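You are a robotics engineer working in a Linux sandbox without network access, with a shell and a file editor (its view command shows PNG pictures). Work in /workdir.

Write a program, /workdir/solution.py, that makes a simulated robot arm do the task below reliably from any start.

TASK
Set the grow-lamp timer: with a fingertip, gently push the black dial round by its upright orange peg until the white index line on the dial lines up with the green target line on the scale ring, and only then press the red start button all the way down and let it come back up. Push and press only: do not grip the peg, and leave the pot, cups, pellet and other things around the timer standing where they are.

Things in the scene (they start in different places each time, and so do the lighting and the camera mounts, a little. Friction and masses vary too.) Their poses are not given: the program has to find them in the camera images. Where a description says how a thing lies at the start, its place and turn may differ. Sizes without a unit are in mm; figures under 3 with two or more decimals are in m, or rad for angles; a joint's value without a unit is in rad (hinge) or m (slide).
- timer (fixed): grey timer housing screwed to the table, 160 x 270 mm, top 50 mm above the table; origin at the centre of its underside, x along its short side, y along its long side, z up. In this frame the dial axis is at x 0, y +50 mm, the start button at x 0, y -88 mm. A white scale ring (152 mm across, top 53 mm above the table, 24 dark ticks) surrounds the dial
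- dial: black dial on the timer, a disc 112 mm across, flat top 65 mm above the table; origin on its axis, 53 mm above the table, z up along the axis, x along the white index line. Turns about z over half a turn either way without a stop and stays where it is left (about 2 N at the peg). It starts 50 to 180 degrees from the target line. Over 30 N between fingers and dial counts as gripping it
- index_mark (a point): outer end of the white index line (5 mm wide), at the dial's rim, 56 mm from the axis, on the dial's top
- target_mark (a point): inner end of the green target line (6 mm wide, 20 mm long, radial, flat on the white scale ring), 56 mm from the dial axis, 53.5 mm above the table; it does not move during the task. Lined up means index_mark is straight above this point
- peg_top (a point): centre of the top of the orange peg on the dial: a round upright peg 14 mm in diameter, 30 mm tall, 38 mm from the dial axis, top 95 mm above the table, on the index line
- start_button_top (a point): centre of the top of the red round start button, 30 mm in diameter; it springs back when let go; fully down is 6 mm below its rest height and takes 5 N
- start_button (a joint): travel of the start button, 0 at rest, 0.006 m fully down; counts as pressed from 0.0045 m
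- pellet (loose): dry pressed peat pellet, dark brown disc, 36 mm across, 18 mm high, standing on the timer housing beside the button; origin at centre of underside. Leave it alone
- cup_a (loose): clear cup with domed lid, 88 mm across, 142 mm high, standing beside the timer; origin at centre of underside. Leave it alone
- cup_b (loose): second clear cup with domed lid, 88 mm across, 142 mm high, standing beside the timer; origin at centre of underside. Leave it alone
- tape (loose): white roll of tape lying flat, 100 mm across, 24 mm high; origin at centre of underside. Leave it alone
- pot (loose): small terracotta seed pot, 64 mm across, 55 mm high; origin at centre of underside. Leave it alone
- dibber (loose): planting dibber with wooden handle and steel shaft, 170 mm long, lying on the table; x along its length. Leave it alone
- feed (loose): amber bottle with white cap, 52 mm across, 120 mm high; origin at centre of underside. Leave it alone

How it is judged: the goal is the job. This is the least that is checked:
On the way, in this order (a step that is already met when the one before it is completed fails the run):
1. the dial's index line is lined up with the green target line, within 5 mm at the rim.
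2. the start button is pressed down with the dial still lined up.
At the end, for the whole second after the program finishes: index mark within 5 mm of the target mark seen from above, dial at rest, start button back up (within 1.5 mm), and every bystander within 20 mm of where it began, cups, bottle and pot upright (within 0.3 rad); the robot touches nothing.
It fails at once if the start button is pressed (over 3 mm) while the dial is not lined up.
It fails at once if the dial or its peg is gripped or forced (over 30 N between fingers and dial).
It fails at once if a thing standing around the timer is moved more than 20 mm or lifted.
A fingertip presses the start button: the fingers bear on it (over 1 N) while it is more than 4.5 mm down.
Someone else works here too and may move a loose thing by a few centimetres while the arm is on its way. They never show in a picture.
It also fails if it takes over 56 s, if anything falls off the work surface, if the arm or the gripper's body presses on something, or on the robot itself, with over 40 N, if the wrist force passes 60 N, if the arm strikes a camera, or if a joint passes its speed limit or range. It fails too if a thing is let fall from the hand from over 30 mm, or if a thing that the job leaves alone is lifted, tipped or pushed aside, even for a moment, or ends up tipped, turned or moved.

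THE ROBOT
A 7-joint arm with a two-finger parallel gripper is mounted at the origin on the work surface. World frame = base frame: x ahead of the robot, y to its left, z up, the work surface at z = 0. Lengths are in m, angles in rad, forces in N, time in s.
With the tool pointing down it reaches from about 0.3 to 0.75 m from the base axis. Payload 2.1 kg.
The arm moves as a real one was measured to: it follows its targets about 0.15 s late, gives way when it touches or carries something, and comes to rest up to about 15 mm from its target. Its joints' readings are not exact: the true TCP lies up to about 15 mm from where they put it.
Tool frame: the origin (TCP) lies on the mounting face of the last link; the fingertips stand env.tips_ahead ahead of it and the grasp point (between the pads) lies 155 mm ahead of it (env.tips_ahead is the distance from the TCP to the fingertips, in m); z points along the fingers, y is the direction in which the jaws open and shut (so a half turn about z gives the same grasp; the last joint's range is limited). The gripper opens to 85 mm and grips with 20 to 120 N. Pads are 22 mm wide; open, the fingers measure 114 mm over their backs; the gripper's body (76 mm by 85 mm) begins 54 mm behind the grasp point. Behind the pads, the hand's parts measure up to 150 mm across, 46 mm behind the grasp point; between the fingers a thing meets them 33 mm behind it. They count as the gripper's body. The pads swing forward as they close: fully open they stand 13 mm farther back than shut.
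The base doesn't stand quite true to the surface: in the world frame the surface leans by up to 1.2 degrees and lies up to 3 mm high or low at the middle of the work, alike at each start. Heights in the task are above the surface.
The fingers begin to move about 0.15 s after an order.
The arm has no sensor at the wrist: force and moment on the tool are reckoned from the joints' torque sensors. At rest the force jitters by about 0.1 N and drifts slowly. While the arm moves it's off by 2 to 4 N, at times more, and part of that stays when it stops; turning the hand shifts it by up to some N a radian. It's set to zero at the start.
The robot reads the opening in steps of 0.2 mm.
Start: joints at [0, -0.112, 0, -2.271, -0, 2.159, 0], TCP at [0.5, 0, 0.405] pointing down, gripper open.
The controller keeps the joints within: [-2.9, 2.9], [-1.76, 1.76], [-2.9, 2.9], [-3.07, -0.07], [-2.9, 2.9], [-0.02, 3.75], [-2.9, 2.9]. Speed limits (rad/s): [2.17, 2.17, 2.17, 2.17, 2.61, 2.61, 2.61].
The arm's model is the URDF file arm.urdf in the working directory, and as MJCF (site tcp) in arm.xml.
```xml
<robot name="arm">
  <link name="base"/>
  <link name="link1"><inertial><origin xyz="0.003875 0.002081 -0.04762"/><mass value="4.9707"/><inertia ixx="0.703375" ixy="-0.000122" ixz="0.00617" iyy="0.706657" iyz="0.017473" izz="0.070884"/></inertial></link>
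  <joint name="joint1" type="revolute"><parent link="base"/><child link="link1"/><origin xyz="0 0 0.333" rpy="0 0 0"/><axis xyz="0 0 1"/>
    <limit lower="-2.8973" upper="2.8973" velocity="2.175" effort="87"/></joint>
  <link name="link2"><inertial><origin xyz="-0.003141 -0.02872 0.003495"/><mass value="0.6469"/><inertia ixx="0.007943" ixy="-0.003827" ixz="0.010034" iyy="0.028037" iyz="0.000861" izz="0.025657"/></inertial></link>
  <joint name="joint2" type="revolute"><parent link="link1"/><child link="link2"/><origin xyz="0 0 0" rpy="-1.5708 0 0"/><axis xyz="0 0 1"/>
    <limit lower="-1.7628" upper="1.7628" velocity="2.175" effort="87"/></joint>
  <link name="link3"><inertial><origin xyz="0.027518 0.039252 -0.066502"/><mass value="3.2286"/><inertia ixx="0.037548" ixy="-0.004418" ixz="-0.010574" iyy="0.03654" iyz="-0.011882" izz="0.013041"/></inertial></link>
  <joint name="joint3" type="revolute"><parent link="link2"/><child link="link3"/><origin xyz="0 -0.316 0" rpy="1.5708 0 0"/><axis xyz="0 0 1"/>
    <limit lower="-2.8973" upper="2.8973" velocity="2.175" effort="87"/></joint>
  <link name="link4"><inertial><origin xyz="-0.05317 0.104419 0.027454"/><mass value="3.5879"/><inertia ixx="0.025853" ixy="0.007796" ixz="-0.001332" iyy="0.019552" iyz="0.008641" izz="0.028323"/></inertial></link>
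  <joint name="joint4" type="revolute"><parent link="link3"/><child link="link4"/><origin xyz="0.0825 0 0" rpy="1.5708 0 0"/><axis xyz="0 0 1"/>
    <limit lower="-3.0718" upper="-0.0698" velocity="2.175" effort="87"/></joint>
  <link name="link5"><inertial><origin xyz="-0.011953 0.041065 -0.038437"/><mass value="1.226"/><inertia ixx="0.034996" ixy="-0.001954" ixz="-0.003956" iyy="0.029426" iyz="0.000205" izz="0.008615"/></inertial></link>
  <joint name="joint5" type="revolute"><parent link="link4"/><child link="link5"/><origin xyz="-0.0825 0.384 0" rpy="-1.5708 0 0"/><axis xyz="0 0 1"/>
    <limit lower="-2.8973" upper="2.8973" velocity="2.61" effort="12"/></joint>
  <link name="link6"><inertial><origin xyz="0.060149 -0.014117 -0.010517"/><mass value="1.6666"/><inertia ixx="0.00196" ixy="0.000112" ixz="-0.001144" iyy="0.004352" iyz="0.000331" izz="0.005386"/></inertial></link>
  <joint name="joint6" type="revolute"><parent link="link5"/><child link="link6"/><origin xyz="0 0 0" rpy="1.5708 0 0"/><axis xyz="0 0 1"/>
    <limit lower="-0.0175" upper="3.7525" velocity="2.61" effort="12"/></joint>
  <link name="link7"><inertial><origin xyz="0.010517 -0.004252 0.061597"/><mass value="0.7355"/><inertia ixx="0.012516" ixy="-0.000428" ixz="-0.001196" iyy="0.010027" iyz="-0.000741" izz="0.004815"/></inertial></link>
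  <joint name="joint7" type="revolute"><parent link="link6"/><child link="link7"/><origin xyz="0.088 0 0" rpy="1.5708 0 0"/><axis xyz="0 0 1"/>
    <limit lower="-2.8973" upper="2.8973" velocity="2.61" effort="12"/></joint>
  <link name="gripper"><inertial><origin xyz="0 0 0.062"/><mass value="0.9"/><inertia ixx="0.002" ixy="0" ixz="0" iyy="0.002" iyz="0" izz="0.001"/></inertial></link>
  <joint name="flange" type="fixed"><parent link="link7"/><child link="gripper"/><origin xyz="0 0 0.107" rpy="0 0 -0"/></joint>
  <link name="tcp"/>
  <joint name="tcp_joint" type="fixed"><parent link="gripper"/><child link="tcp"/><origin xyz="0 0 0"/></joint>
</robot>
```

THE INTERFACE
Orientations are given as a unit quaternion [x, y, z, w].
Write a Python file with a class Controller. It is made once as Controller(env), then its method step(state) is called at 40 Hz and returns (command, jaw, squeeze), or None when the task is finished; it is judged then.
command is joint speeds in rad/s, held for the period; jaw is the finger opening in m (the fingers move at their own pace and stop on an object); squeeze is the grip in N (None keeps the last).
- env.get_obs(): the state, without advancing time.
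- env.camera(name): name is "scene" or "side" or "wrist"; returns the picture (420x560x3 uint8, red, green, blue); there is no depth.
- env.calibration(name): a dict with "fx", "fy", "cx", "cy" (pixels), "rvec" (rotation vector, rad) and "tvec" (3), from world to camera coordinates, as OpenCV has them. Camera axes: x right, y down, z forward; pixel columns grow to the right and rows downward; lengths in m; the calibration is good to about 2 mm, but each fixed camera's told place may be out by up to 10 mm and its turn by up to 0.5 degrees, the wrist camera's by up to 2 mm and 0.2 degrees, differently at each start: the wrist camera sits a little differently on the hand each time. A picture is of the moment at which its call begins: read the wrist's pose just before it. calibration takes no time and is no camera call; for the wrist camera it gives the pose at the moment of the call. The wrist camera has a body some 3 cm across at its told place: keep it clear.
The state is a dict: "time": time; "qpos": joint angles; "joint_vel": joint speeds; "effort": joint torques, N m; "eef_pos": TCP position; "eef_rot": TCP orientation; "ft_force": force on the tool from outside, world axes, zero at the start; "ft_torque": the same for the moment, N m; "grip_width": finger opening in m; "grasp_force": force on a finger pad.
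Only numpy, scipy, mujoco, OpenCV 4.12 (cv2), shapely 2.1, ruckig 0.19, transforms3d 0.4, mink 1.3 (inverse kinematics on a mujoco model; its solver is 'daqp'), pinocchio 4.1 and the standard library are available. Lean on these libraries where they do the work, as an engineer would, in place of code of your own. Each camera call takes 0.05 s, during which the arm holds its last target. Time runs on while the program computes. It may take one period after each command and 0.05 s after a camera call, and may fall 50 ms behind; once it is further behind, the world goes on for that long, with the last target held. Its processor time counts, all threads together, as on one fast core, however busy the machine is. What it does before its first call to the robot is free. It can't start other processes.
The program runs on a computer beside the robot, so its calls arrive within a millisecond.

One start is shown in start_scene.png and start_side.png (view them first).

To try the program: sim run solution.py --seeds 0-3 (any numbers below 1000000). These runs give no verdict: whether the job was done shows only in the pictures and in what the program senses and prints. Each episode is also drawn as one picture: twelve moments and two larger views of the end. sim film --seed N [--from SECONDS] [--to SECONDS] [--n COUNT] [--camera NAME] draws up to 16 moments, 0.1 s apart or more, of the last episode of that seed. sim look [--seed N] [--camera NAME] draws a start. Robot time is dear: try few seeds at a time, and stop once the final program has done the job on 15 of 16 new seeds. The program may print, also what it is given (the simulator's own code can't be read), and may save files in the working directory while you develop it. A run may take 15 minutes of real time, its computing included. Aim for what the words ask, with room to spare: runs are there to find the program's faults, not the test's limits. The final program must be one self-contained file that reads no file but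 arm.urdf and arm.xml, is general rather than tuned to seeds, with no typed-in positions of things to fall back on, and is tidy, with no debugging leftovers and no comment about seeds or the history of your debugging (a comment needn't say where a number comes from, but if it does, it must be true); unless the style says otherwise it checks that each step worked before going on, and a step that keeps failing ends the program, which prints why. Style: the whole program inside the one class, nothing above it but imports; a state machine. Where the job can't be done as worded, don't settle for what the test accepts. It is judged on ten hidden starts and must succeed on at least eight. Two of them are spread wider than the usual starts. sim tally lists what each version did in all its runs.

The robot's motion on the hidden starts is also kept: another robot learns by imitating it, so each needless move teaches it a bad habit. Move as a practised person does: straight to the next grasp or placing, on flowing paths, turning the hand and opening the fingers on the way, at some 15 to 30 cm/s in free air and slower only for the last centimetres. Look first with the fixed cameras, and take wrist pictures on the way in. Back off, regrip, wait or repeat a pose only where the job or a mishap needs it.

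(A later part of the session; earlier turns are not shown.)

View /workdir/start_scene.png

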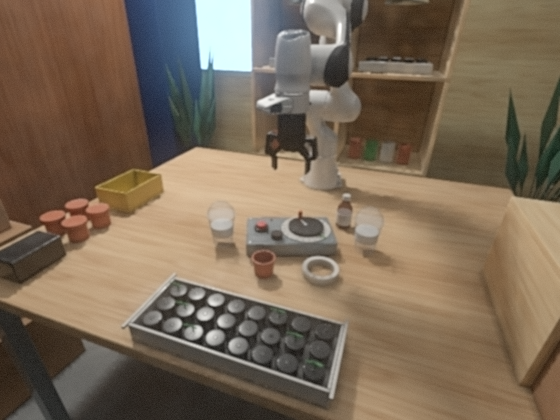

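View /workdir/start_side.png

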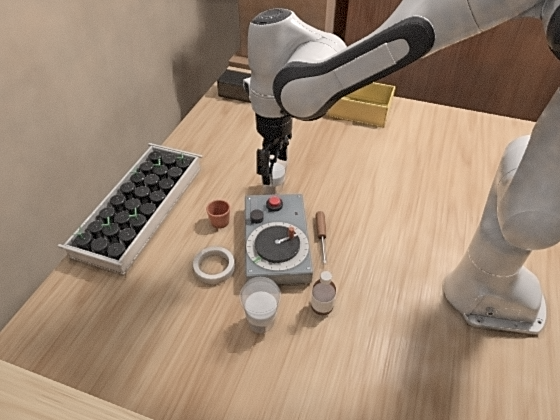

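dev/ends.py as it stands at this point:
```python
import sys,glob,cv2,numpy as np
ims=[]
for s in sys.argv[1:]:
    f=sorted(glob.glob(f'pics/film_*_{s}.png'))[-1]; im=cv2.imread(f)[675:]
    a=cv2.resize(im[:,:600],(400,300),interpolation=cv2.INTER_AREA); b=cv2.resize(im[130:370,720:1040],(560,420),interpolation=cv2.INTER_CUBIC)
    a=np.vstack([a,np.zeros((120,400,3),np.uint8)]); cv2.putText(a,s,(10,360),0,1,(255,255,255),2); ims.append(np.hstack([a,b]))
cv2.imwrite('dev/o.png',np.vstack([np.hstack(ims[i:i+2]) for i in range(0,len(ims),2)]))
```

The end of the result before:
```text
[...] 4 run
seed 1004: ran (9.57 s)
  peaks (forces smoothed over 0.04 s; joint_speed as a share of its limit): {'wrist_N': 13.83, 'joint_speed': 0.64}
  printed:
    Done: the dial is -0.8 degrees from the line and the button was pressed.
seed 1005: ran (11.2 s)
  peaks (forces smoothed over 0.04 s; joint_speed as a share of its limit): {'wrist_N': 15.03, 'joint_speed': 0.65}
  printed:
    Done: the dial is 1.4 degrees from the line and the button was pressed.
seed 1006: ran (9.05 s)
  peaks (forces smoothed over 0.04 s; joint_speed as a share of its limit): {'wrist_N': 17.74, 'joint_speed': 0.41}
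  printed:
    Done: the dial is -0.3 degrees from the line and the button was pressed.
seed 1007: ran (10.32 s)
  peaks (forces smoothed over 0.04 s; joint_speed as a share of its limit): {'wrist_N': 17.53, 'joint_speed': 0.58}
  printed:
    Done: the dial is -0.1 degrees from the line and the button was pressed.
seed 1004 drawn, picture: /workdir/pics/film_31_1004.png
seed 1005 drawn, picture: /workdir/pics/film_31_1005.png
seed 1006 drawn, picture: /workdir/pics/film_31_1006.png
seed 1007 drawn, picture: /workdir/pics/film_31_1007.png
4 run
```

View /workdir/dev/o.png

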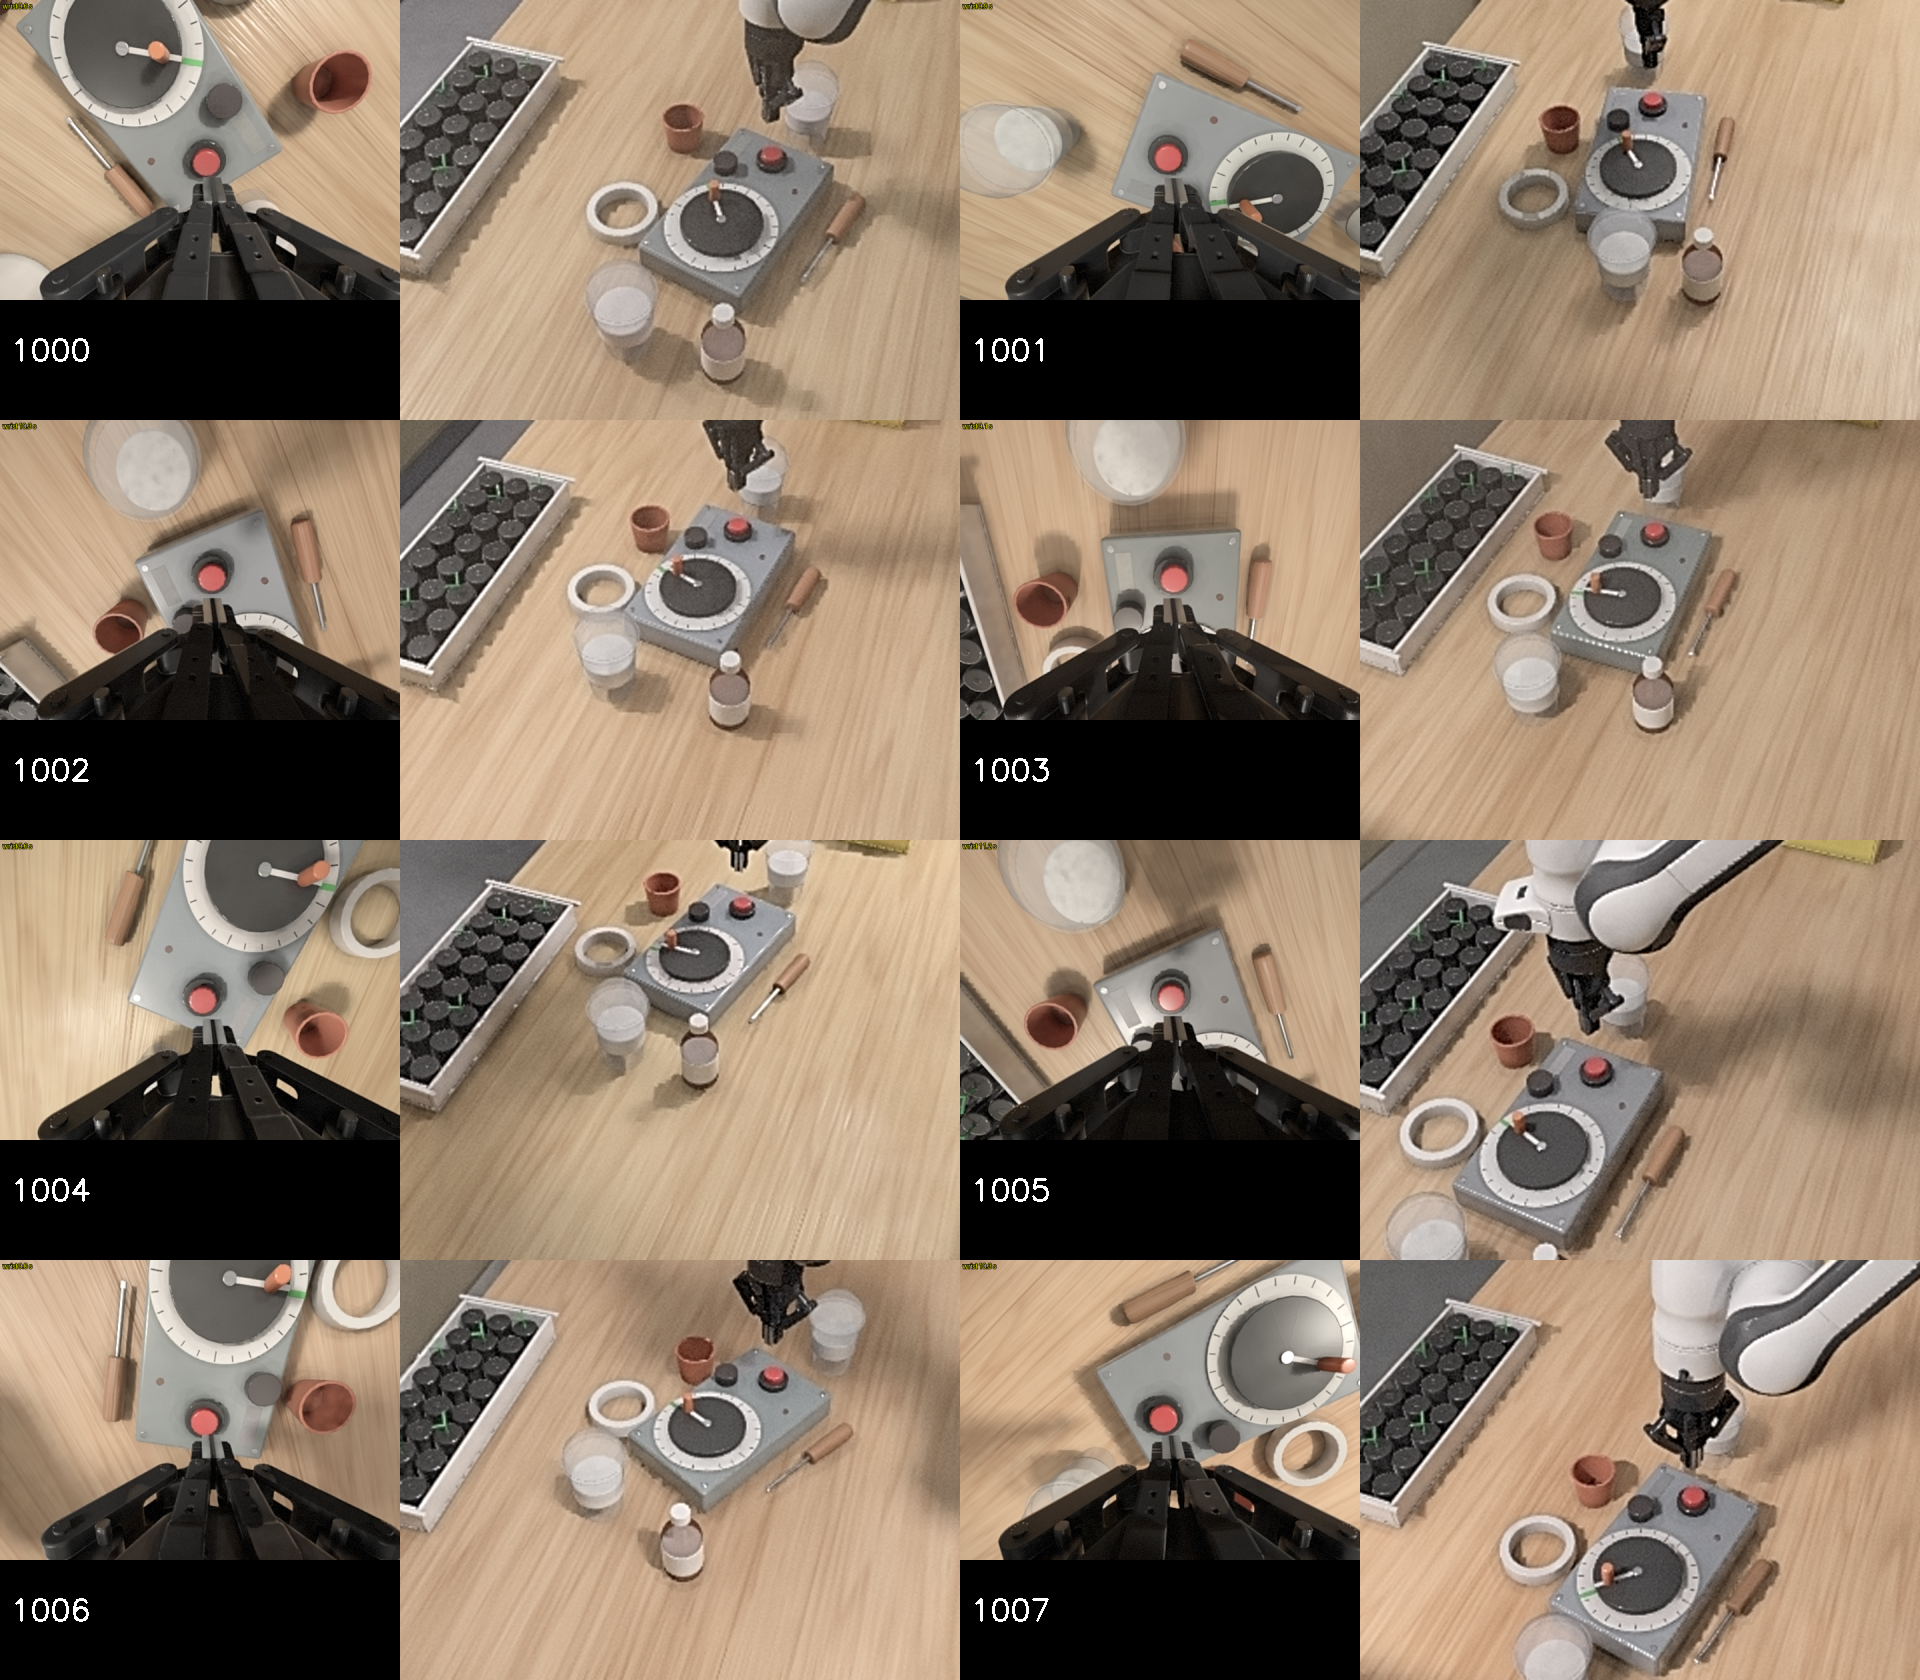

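```bash
cd /workdir && sim run solution.py --seeds 1008-1011 | grep -v drawn; sim run solution.py --seeds 1012-1015 | grep -v drawn; python dev/ends.py $(seq 1008 1015)
for s in $(seq 1000 1015); do p=$(sim look --seed $s --camera side | awk '{print $2}'); mv $p dev/looks/s$s.png; done
python - <<'E'
import cv2,glob,numpy as np
o=[]
for s in range(1000,1016):
    e=cv2.imread(sorted(glob.glob(f'/workdir/pics/film_*_{s}.png'))[-1],0)[675:,600:]; e=cv2.resize(e,(560,420),interpolation=cv2.INTER_AREA); a=cv2.imread(f'/workdir/dev/looks/s{s}.png',0)
    o.append(cv2.resize(np.dstack([a,a,e])[110:390,120:420],None,fx=1.55,fy=1.55,interpolation=cv2.INTER_CUBIC))
cv2.imwrite('/workdir/dev/o2.png',np.vstack([np.hstack(o[i:i+4]) for i in range(0,16,4)]))
E
sim tally solution.py
```

View /workdir/dev/o.png

View /workdir/dev/o2.png

```text
seed 1008: ran (8.62 s)
  peaks (forces smoothed over 0.04 s; joint_speed as a share of its limit): {'wrist_N': 15.4, 'joint_speed': 0.62}
  printed:
    Done: the dial is -0.5 degrees from the line and the button was pressed.
seed 1009: ran (8.67 s)
  peaks (forces smoothed over 0.04 s; joint_speed as a share of its limit): {'wrist_N': 15.19, 'joint_speed': 0.53}
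  printed:
    Done: the dial is -0.1 degrees from the line and the button was pressed.
seed 1010: ran (9.6 s)
  peaks (forces smoothed over 0.04 s; joint_speed as a share of its limit): {'wrist_N': 14.49, 'joint_speed': 0.41}
  printed:
    Done: the dial is 0.5 degrees from the line and the button was pressed.
seed 1011: ran (10.72 s)
  peaks (forces smoothed over 0.04 s; joint_speed as a share of its limit): {'wrist_N': 15.02, 'joint_speed': 0.84}
  printed:
    Done: the dial is 0.4 degrees from the line and the button was pressed.
4 run
seed 1012: ran (10.32 s)
  peaks (forces smoothed over 0.04 s; joint_speed as a share of its limit): {'wrist_N': 14.61, 'joint_speed': 0.48}
  printed:
    Done: the dial is 0.1 degrees from the line and the button was pressed.
seed 1013: ran (9.15 s)
  peaks (forces smoothed over 0.04 s; joint_speed as a share of its limit): {'wrist_N': 15.17, 'joint_speed': 0.72}
  printed:
    Done: the dial is -0.2 degrees from the line and the button was pressed.
seed 1014: ran (9.17 s)
  peaks (forces smoothed over 0.04 s; joint_speed as a share of its limit): {'wrist_N': 13.26, 'joint_speed': 0.41}
  printed:
    Done: the dial is 0.5 degrees from the line and the button was pressed.
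seed 1015: ran (9.4 s)
  peaks (forces smoothed over 0.04 s; joint_speed as a share of its limit): {'wrist_N': 16.97, 'joint_speed': 0.4}
  printed:
    Done: the dial is -2.7 degrees from the line and the button was pressed.
4 run
version 1, dev/probe1.py: 2 runs, on seeds 0-1; peak wrist force 0 N, highest fall 0 mm, largest shift of a thing to be left alone 0 mm
version 2, dev/probe2.py: 1 runs, on seeds 2; peak wrist force 1 N, highest fall 0 mm, largest shift of a thing to be left alone 0 mm
version 3, dev/logged.py: 2 runs, on seeds 0-1; peak wrist force 17 N, highest fall 0 mm, largest shift of a thing to be left alone 0 mm
version 4, dev/logged.py: 7 runs, on seeds 13-15,17; peak wrist force 16 N, highest fall 0 mm, largest shift of a thing to be left alone 0 mm
version 5, dev/audit.py: 6 runs, on seeds 27,49-53; peak wrist force 17 N, highest fall 0 mm, largest shift of a thing to be left alone 0 mm
version 6, dev/audit.py: 4 runs, on seeds 49-51,58; peak wrist force 17 N, highest fall 0 mm, largest shift of a thing to be left alone 0 mm
version 7, dev/blind.py: 1 runs, on seeds 55; peak wrist force 15 N, highest fall 0 mm, largest shift of a thing to be left alone 0 mm
version 8, solution.py as it stands: 16 runs, on seeds 1000-1015; peak wrist force 18 N, highest fall 0 mm, largest shift of a thing to be left alone 0 mm
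```

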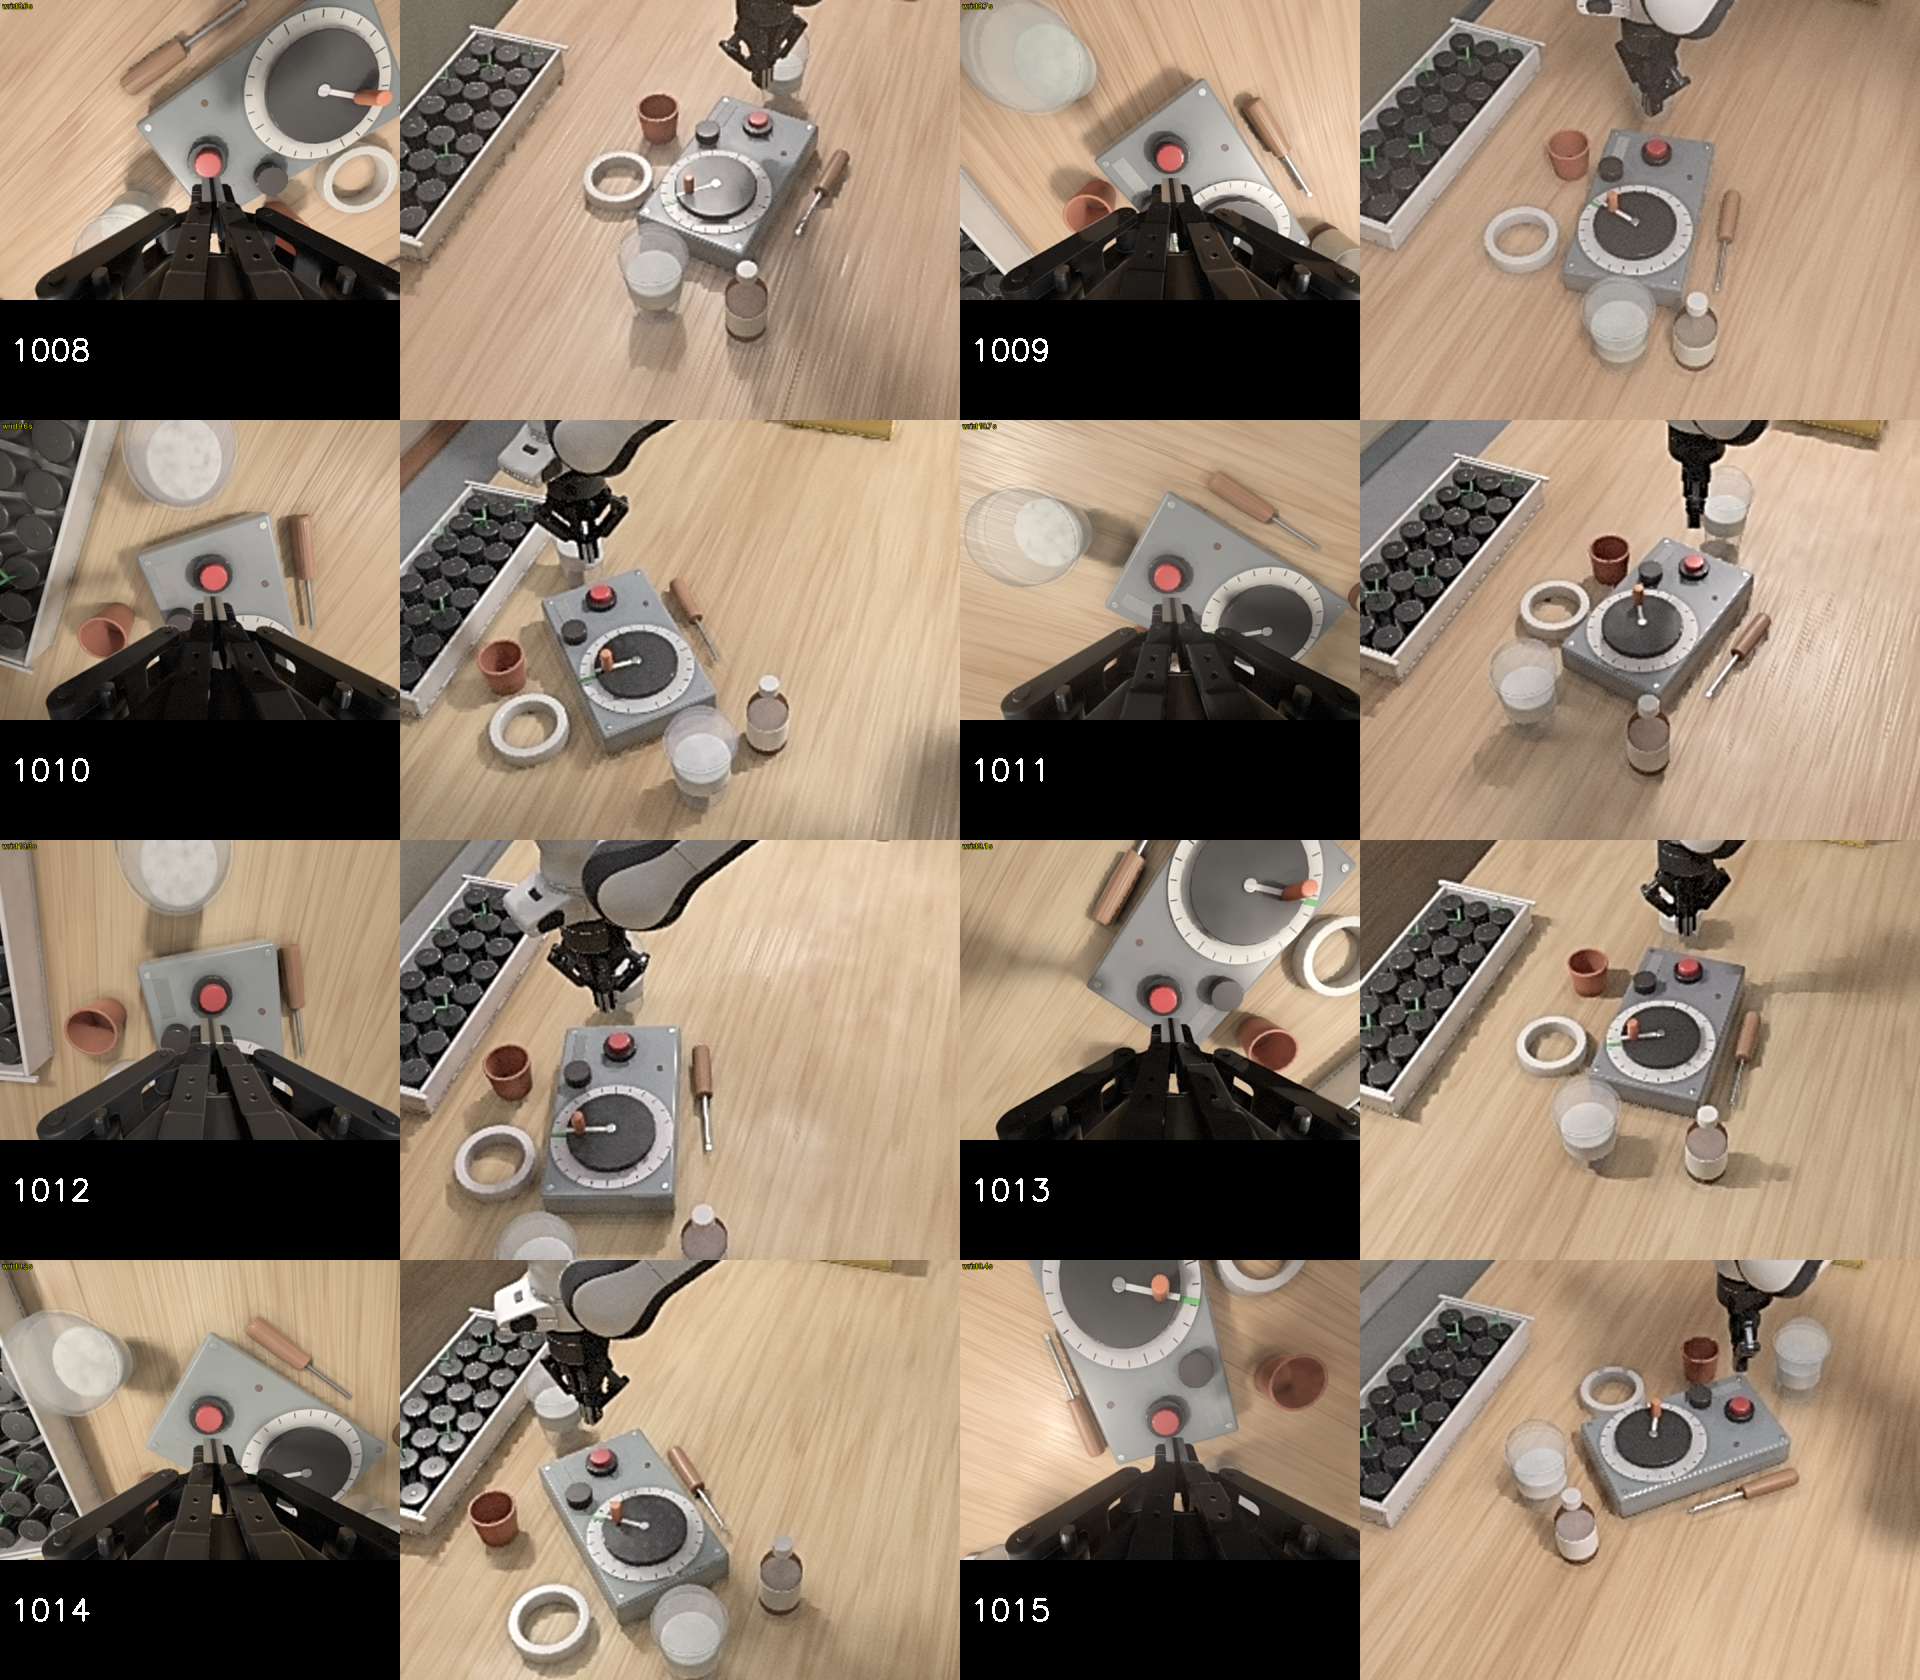

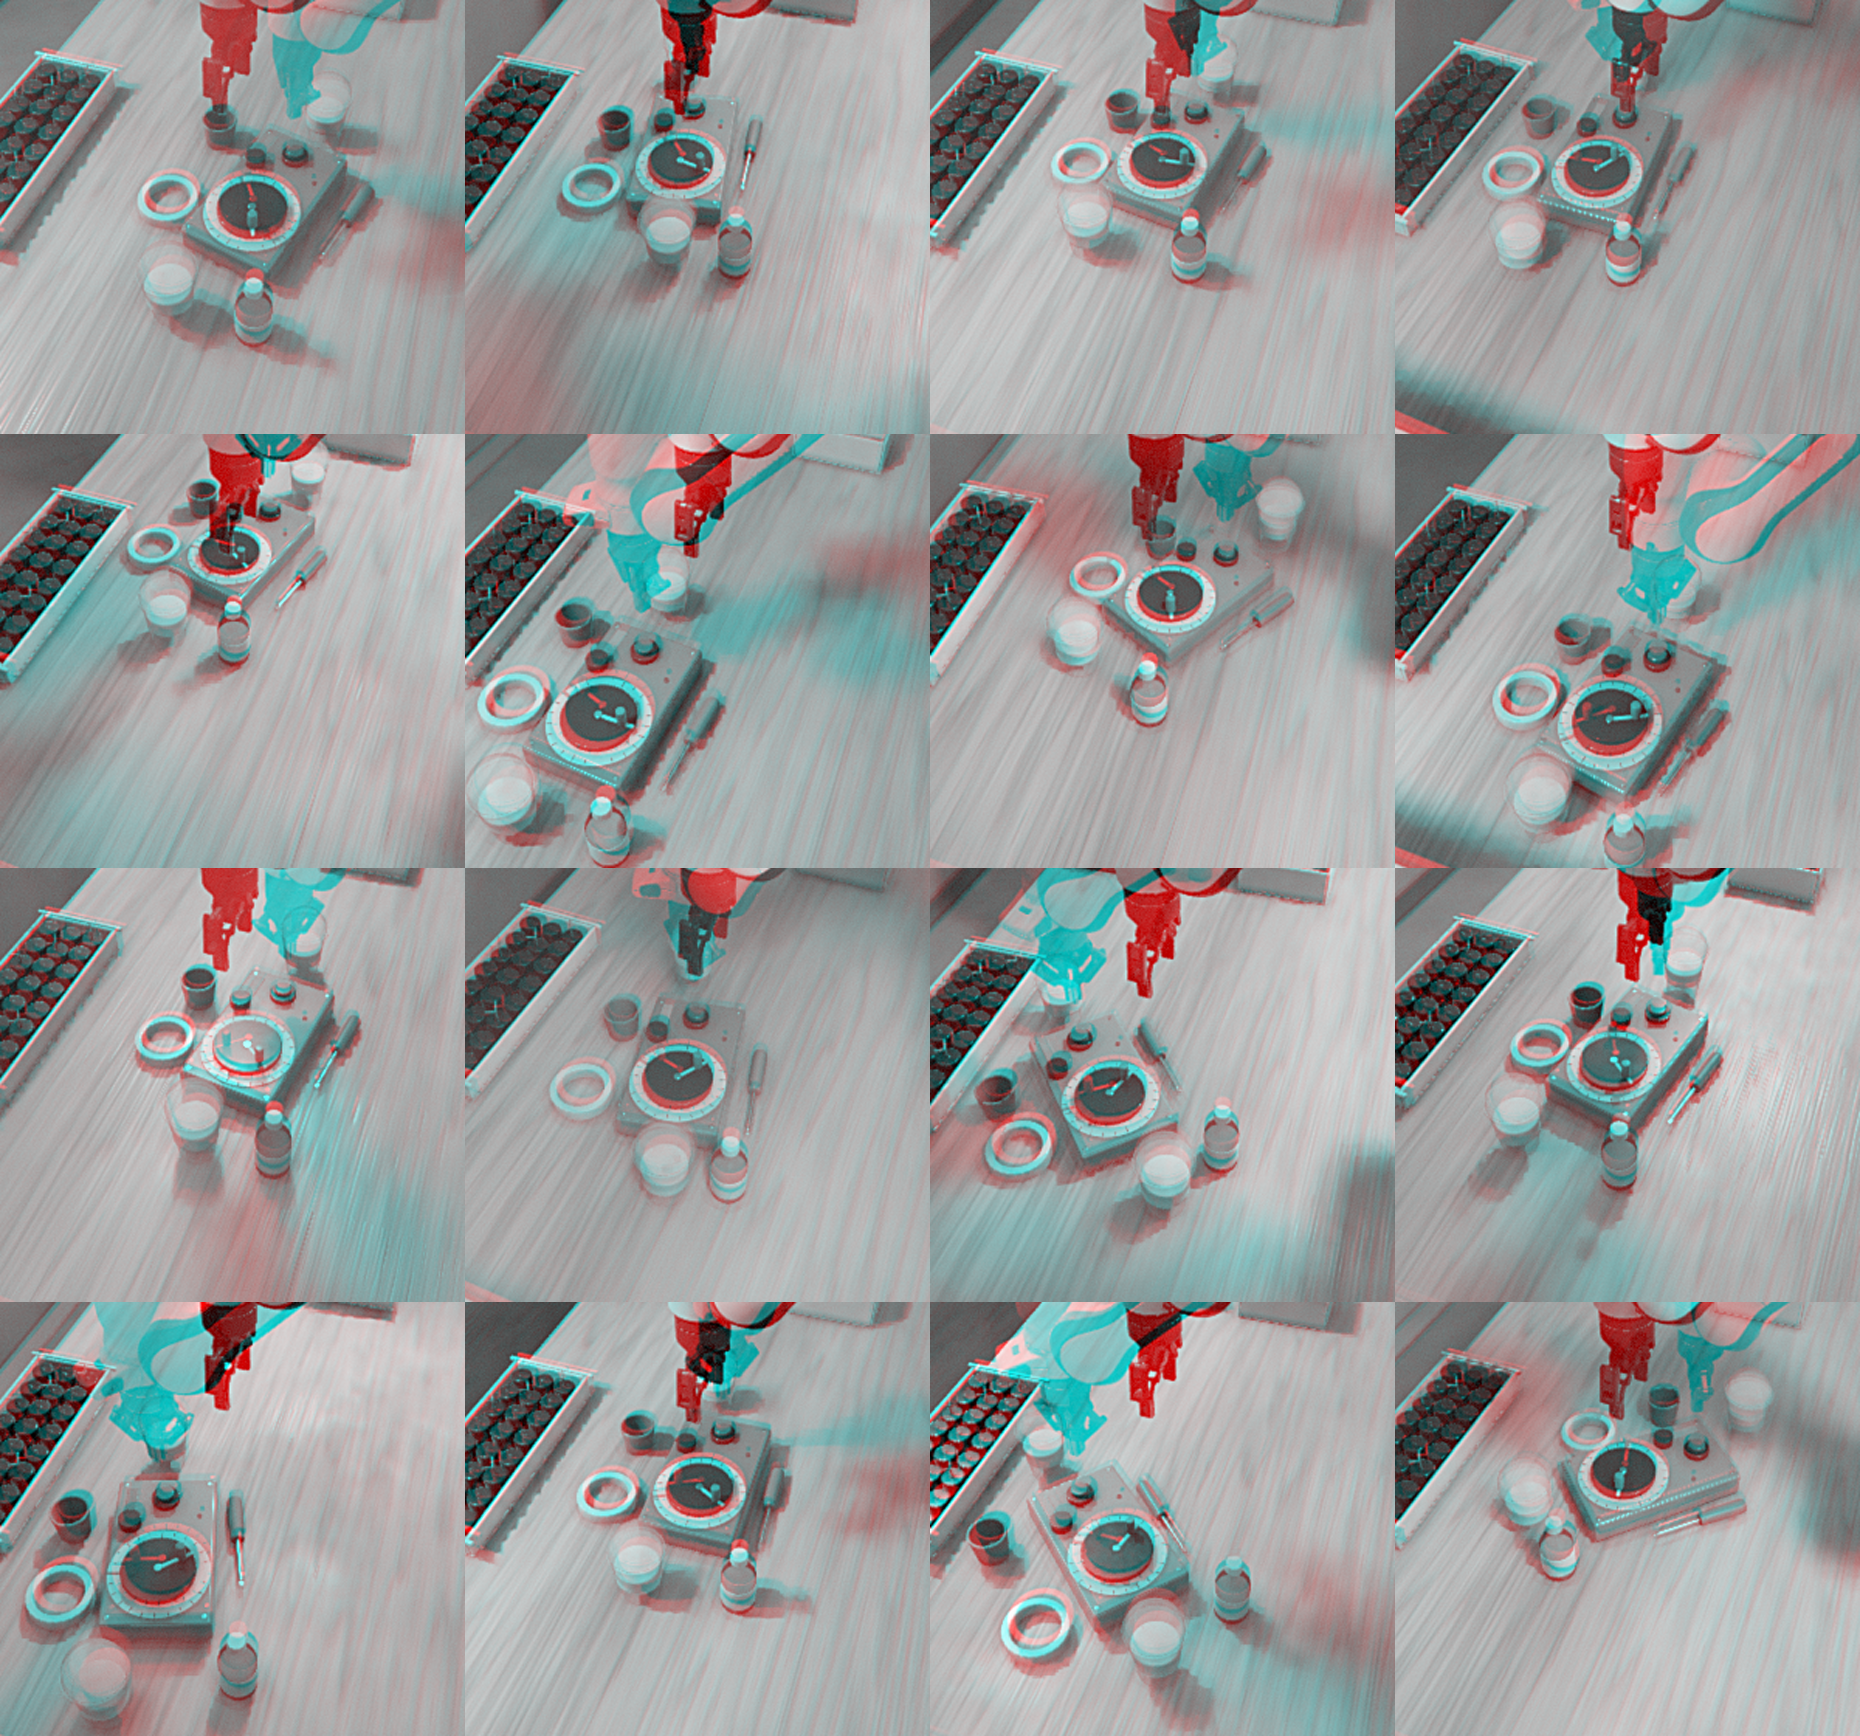

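```bash
cd /workdir && p=$(sim film --seed 1015 --from 3.6 --to 6.6 --n 12 --camera wrist | grep -o '/workdir.*png'); cp $p dev/o.png; python - <<'E'
import cv2,glob
f=[f for f in sorted(glob.glob('/workdir/pics/film_*_1015.png')) if cv2.imread(f).shape[:2]==(1125,1200)][0]
cv2.imwrite('/workdir/dev/o2.png',cv2.resize(cv2.imread(f)[675:795,200:400],None,fx=6,fy=6,interpolation=cv2.INTER_CUBIC))
E
```

View /workdir/dev/o.png

View /workdir/dev/o2.png

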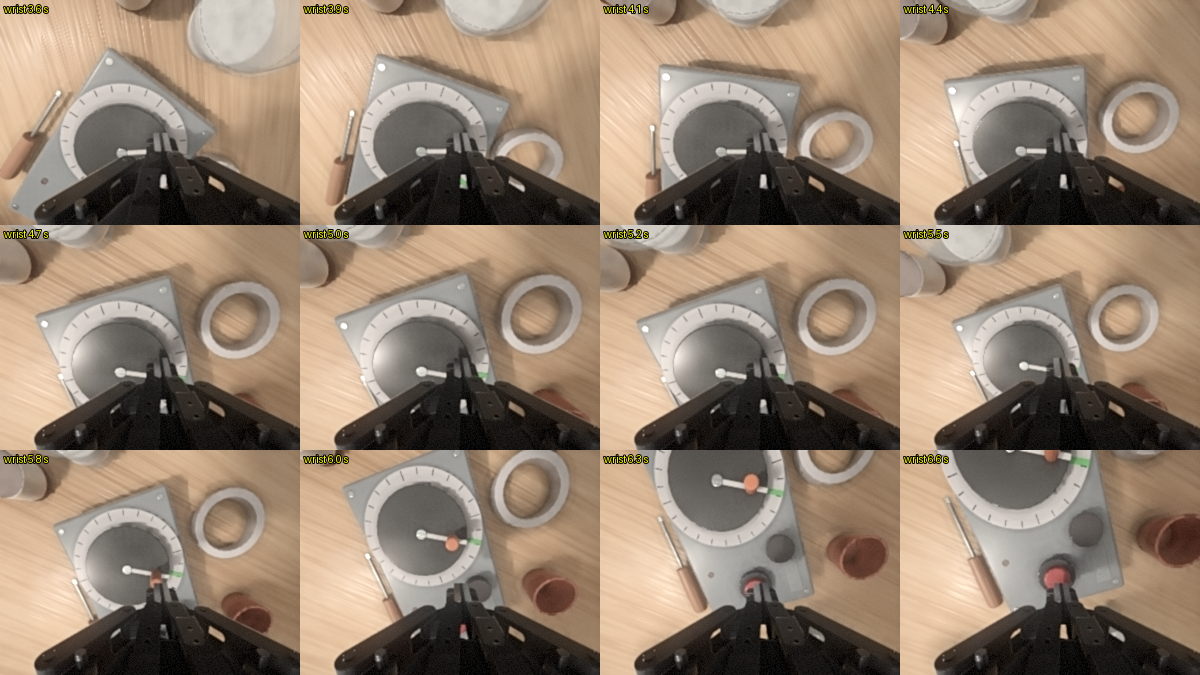

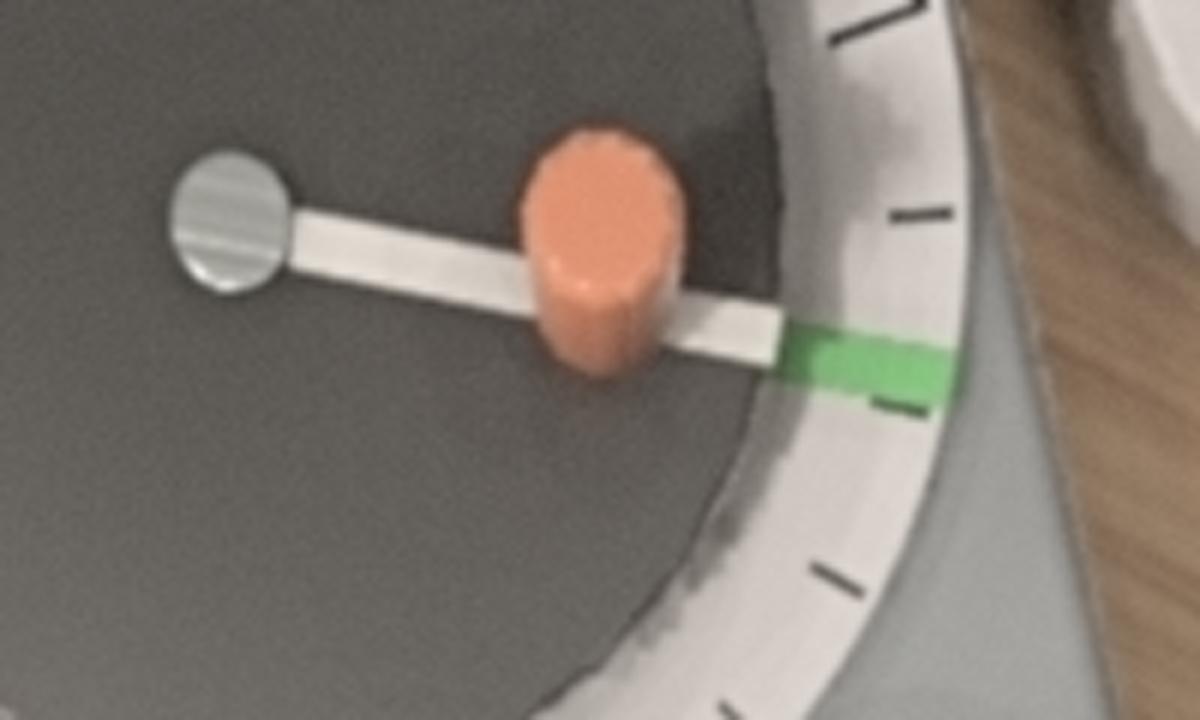

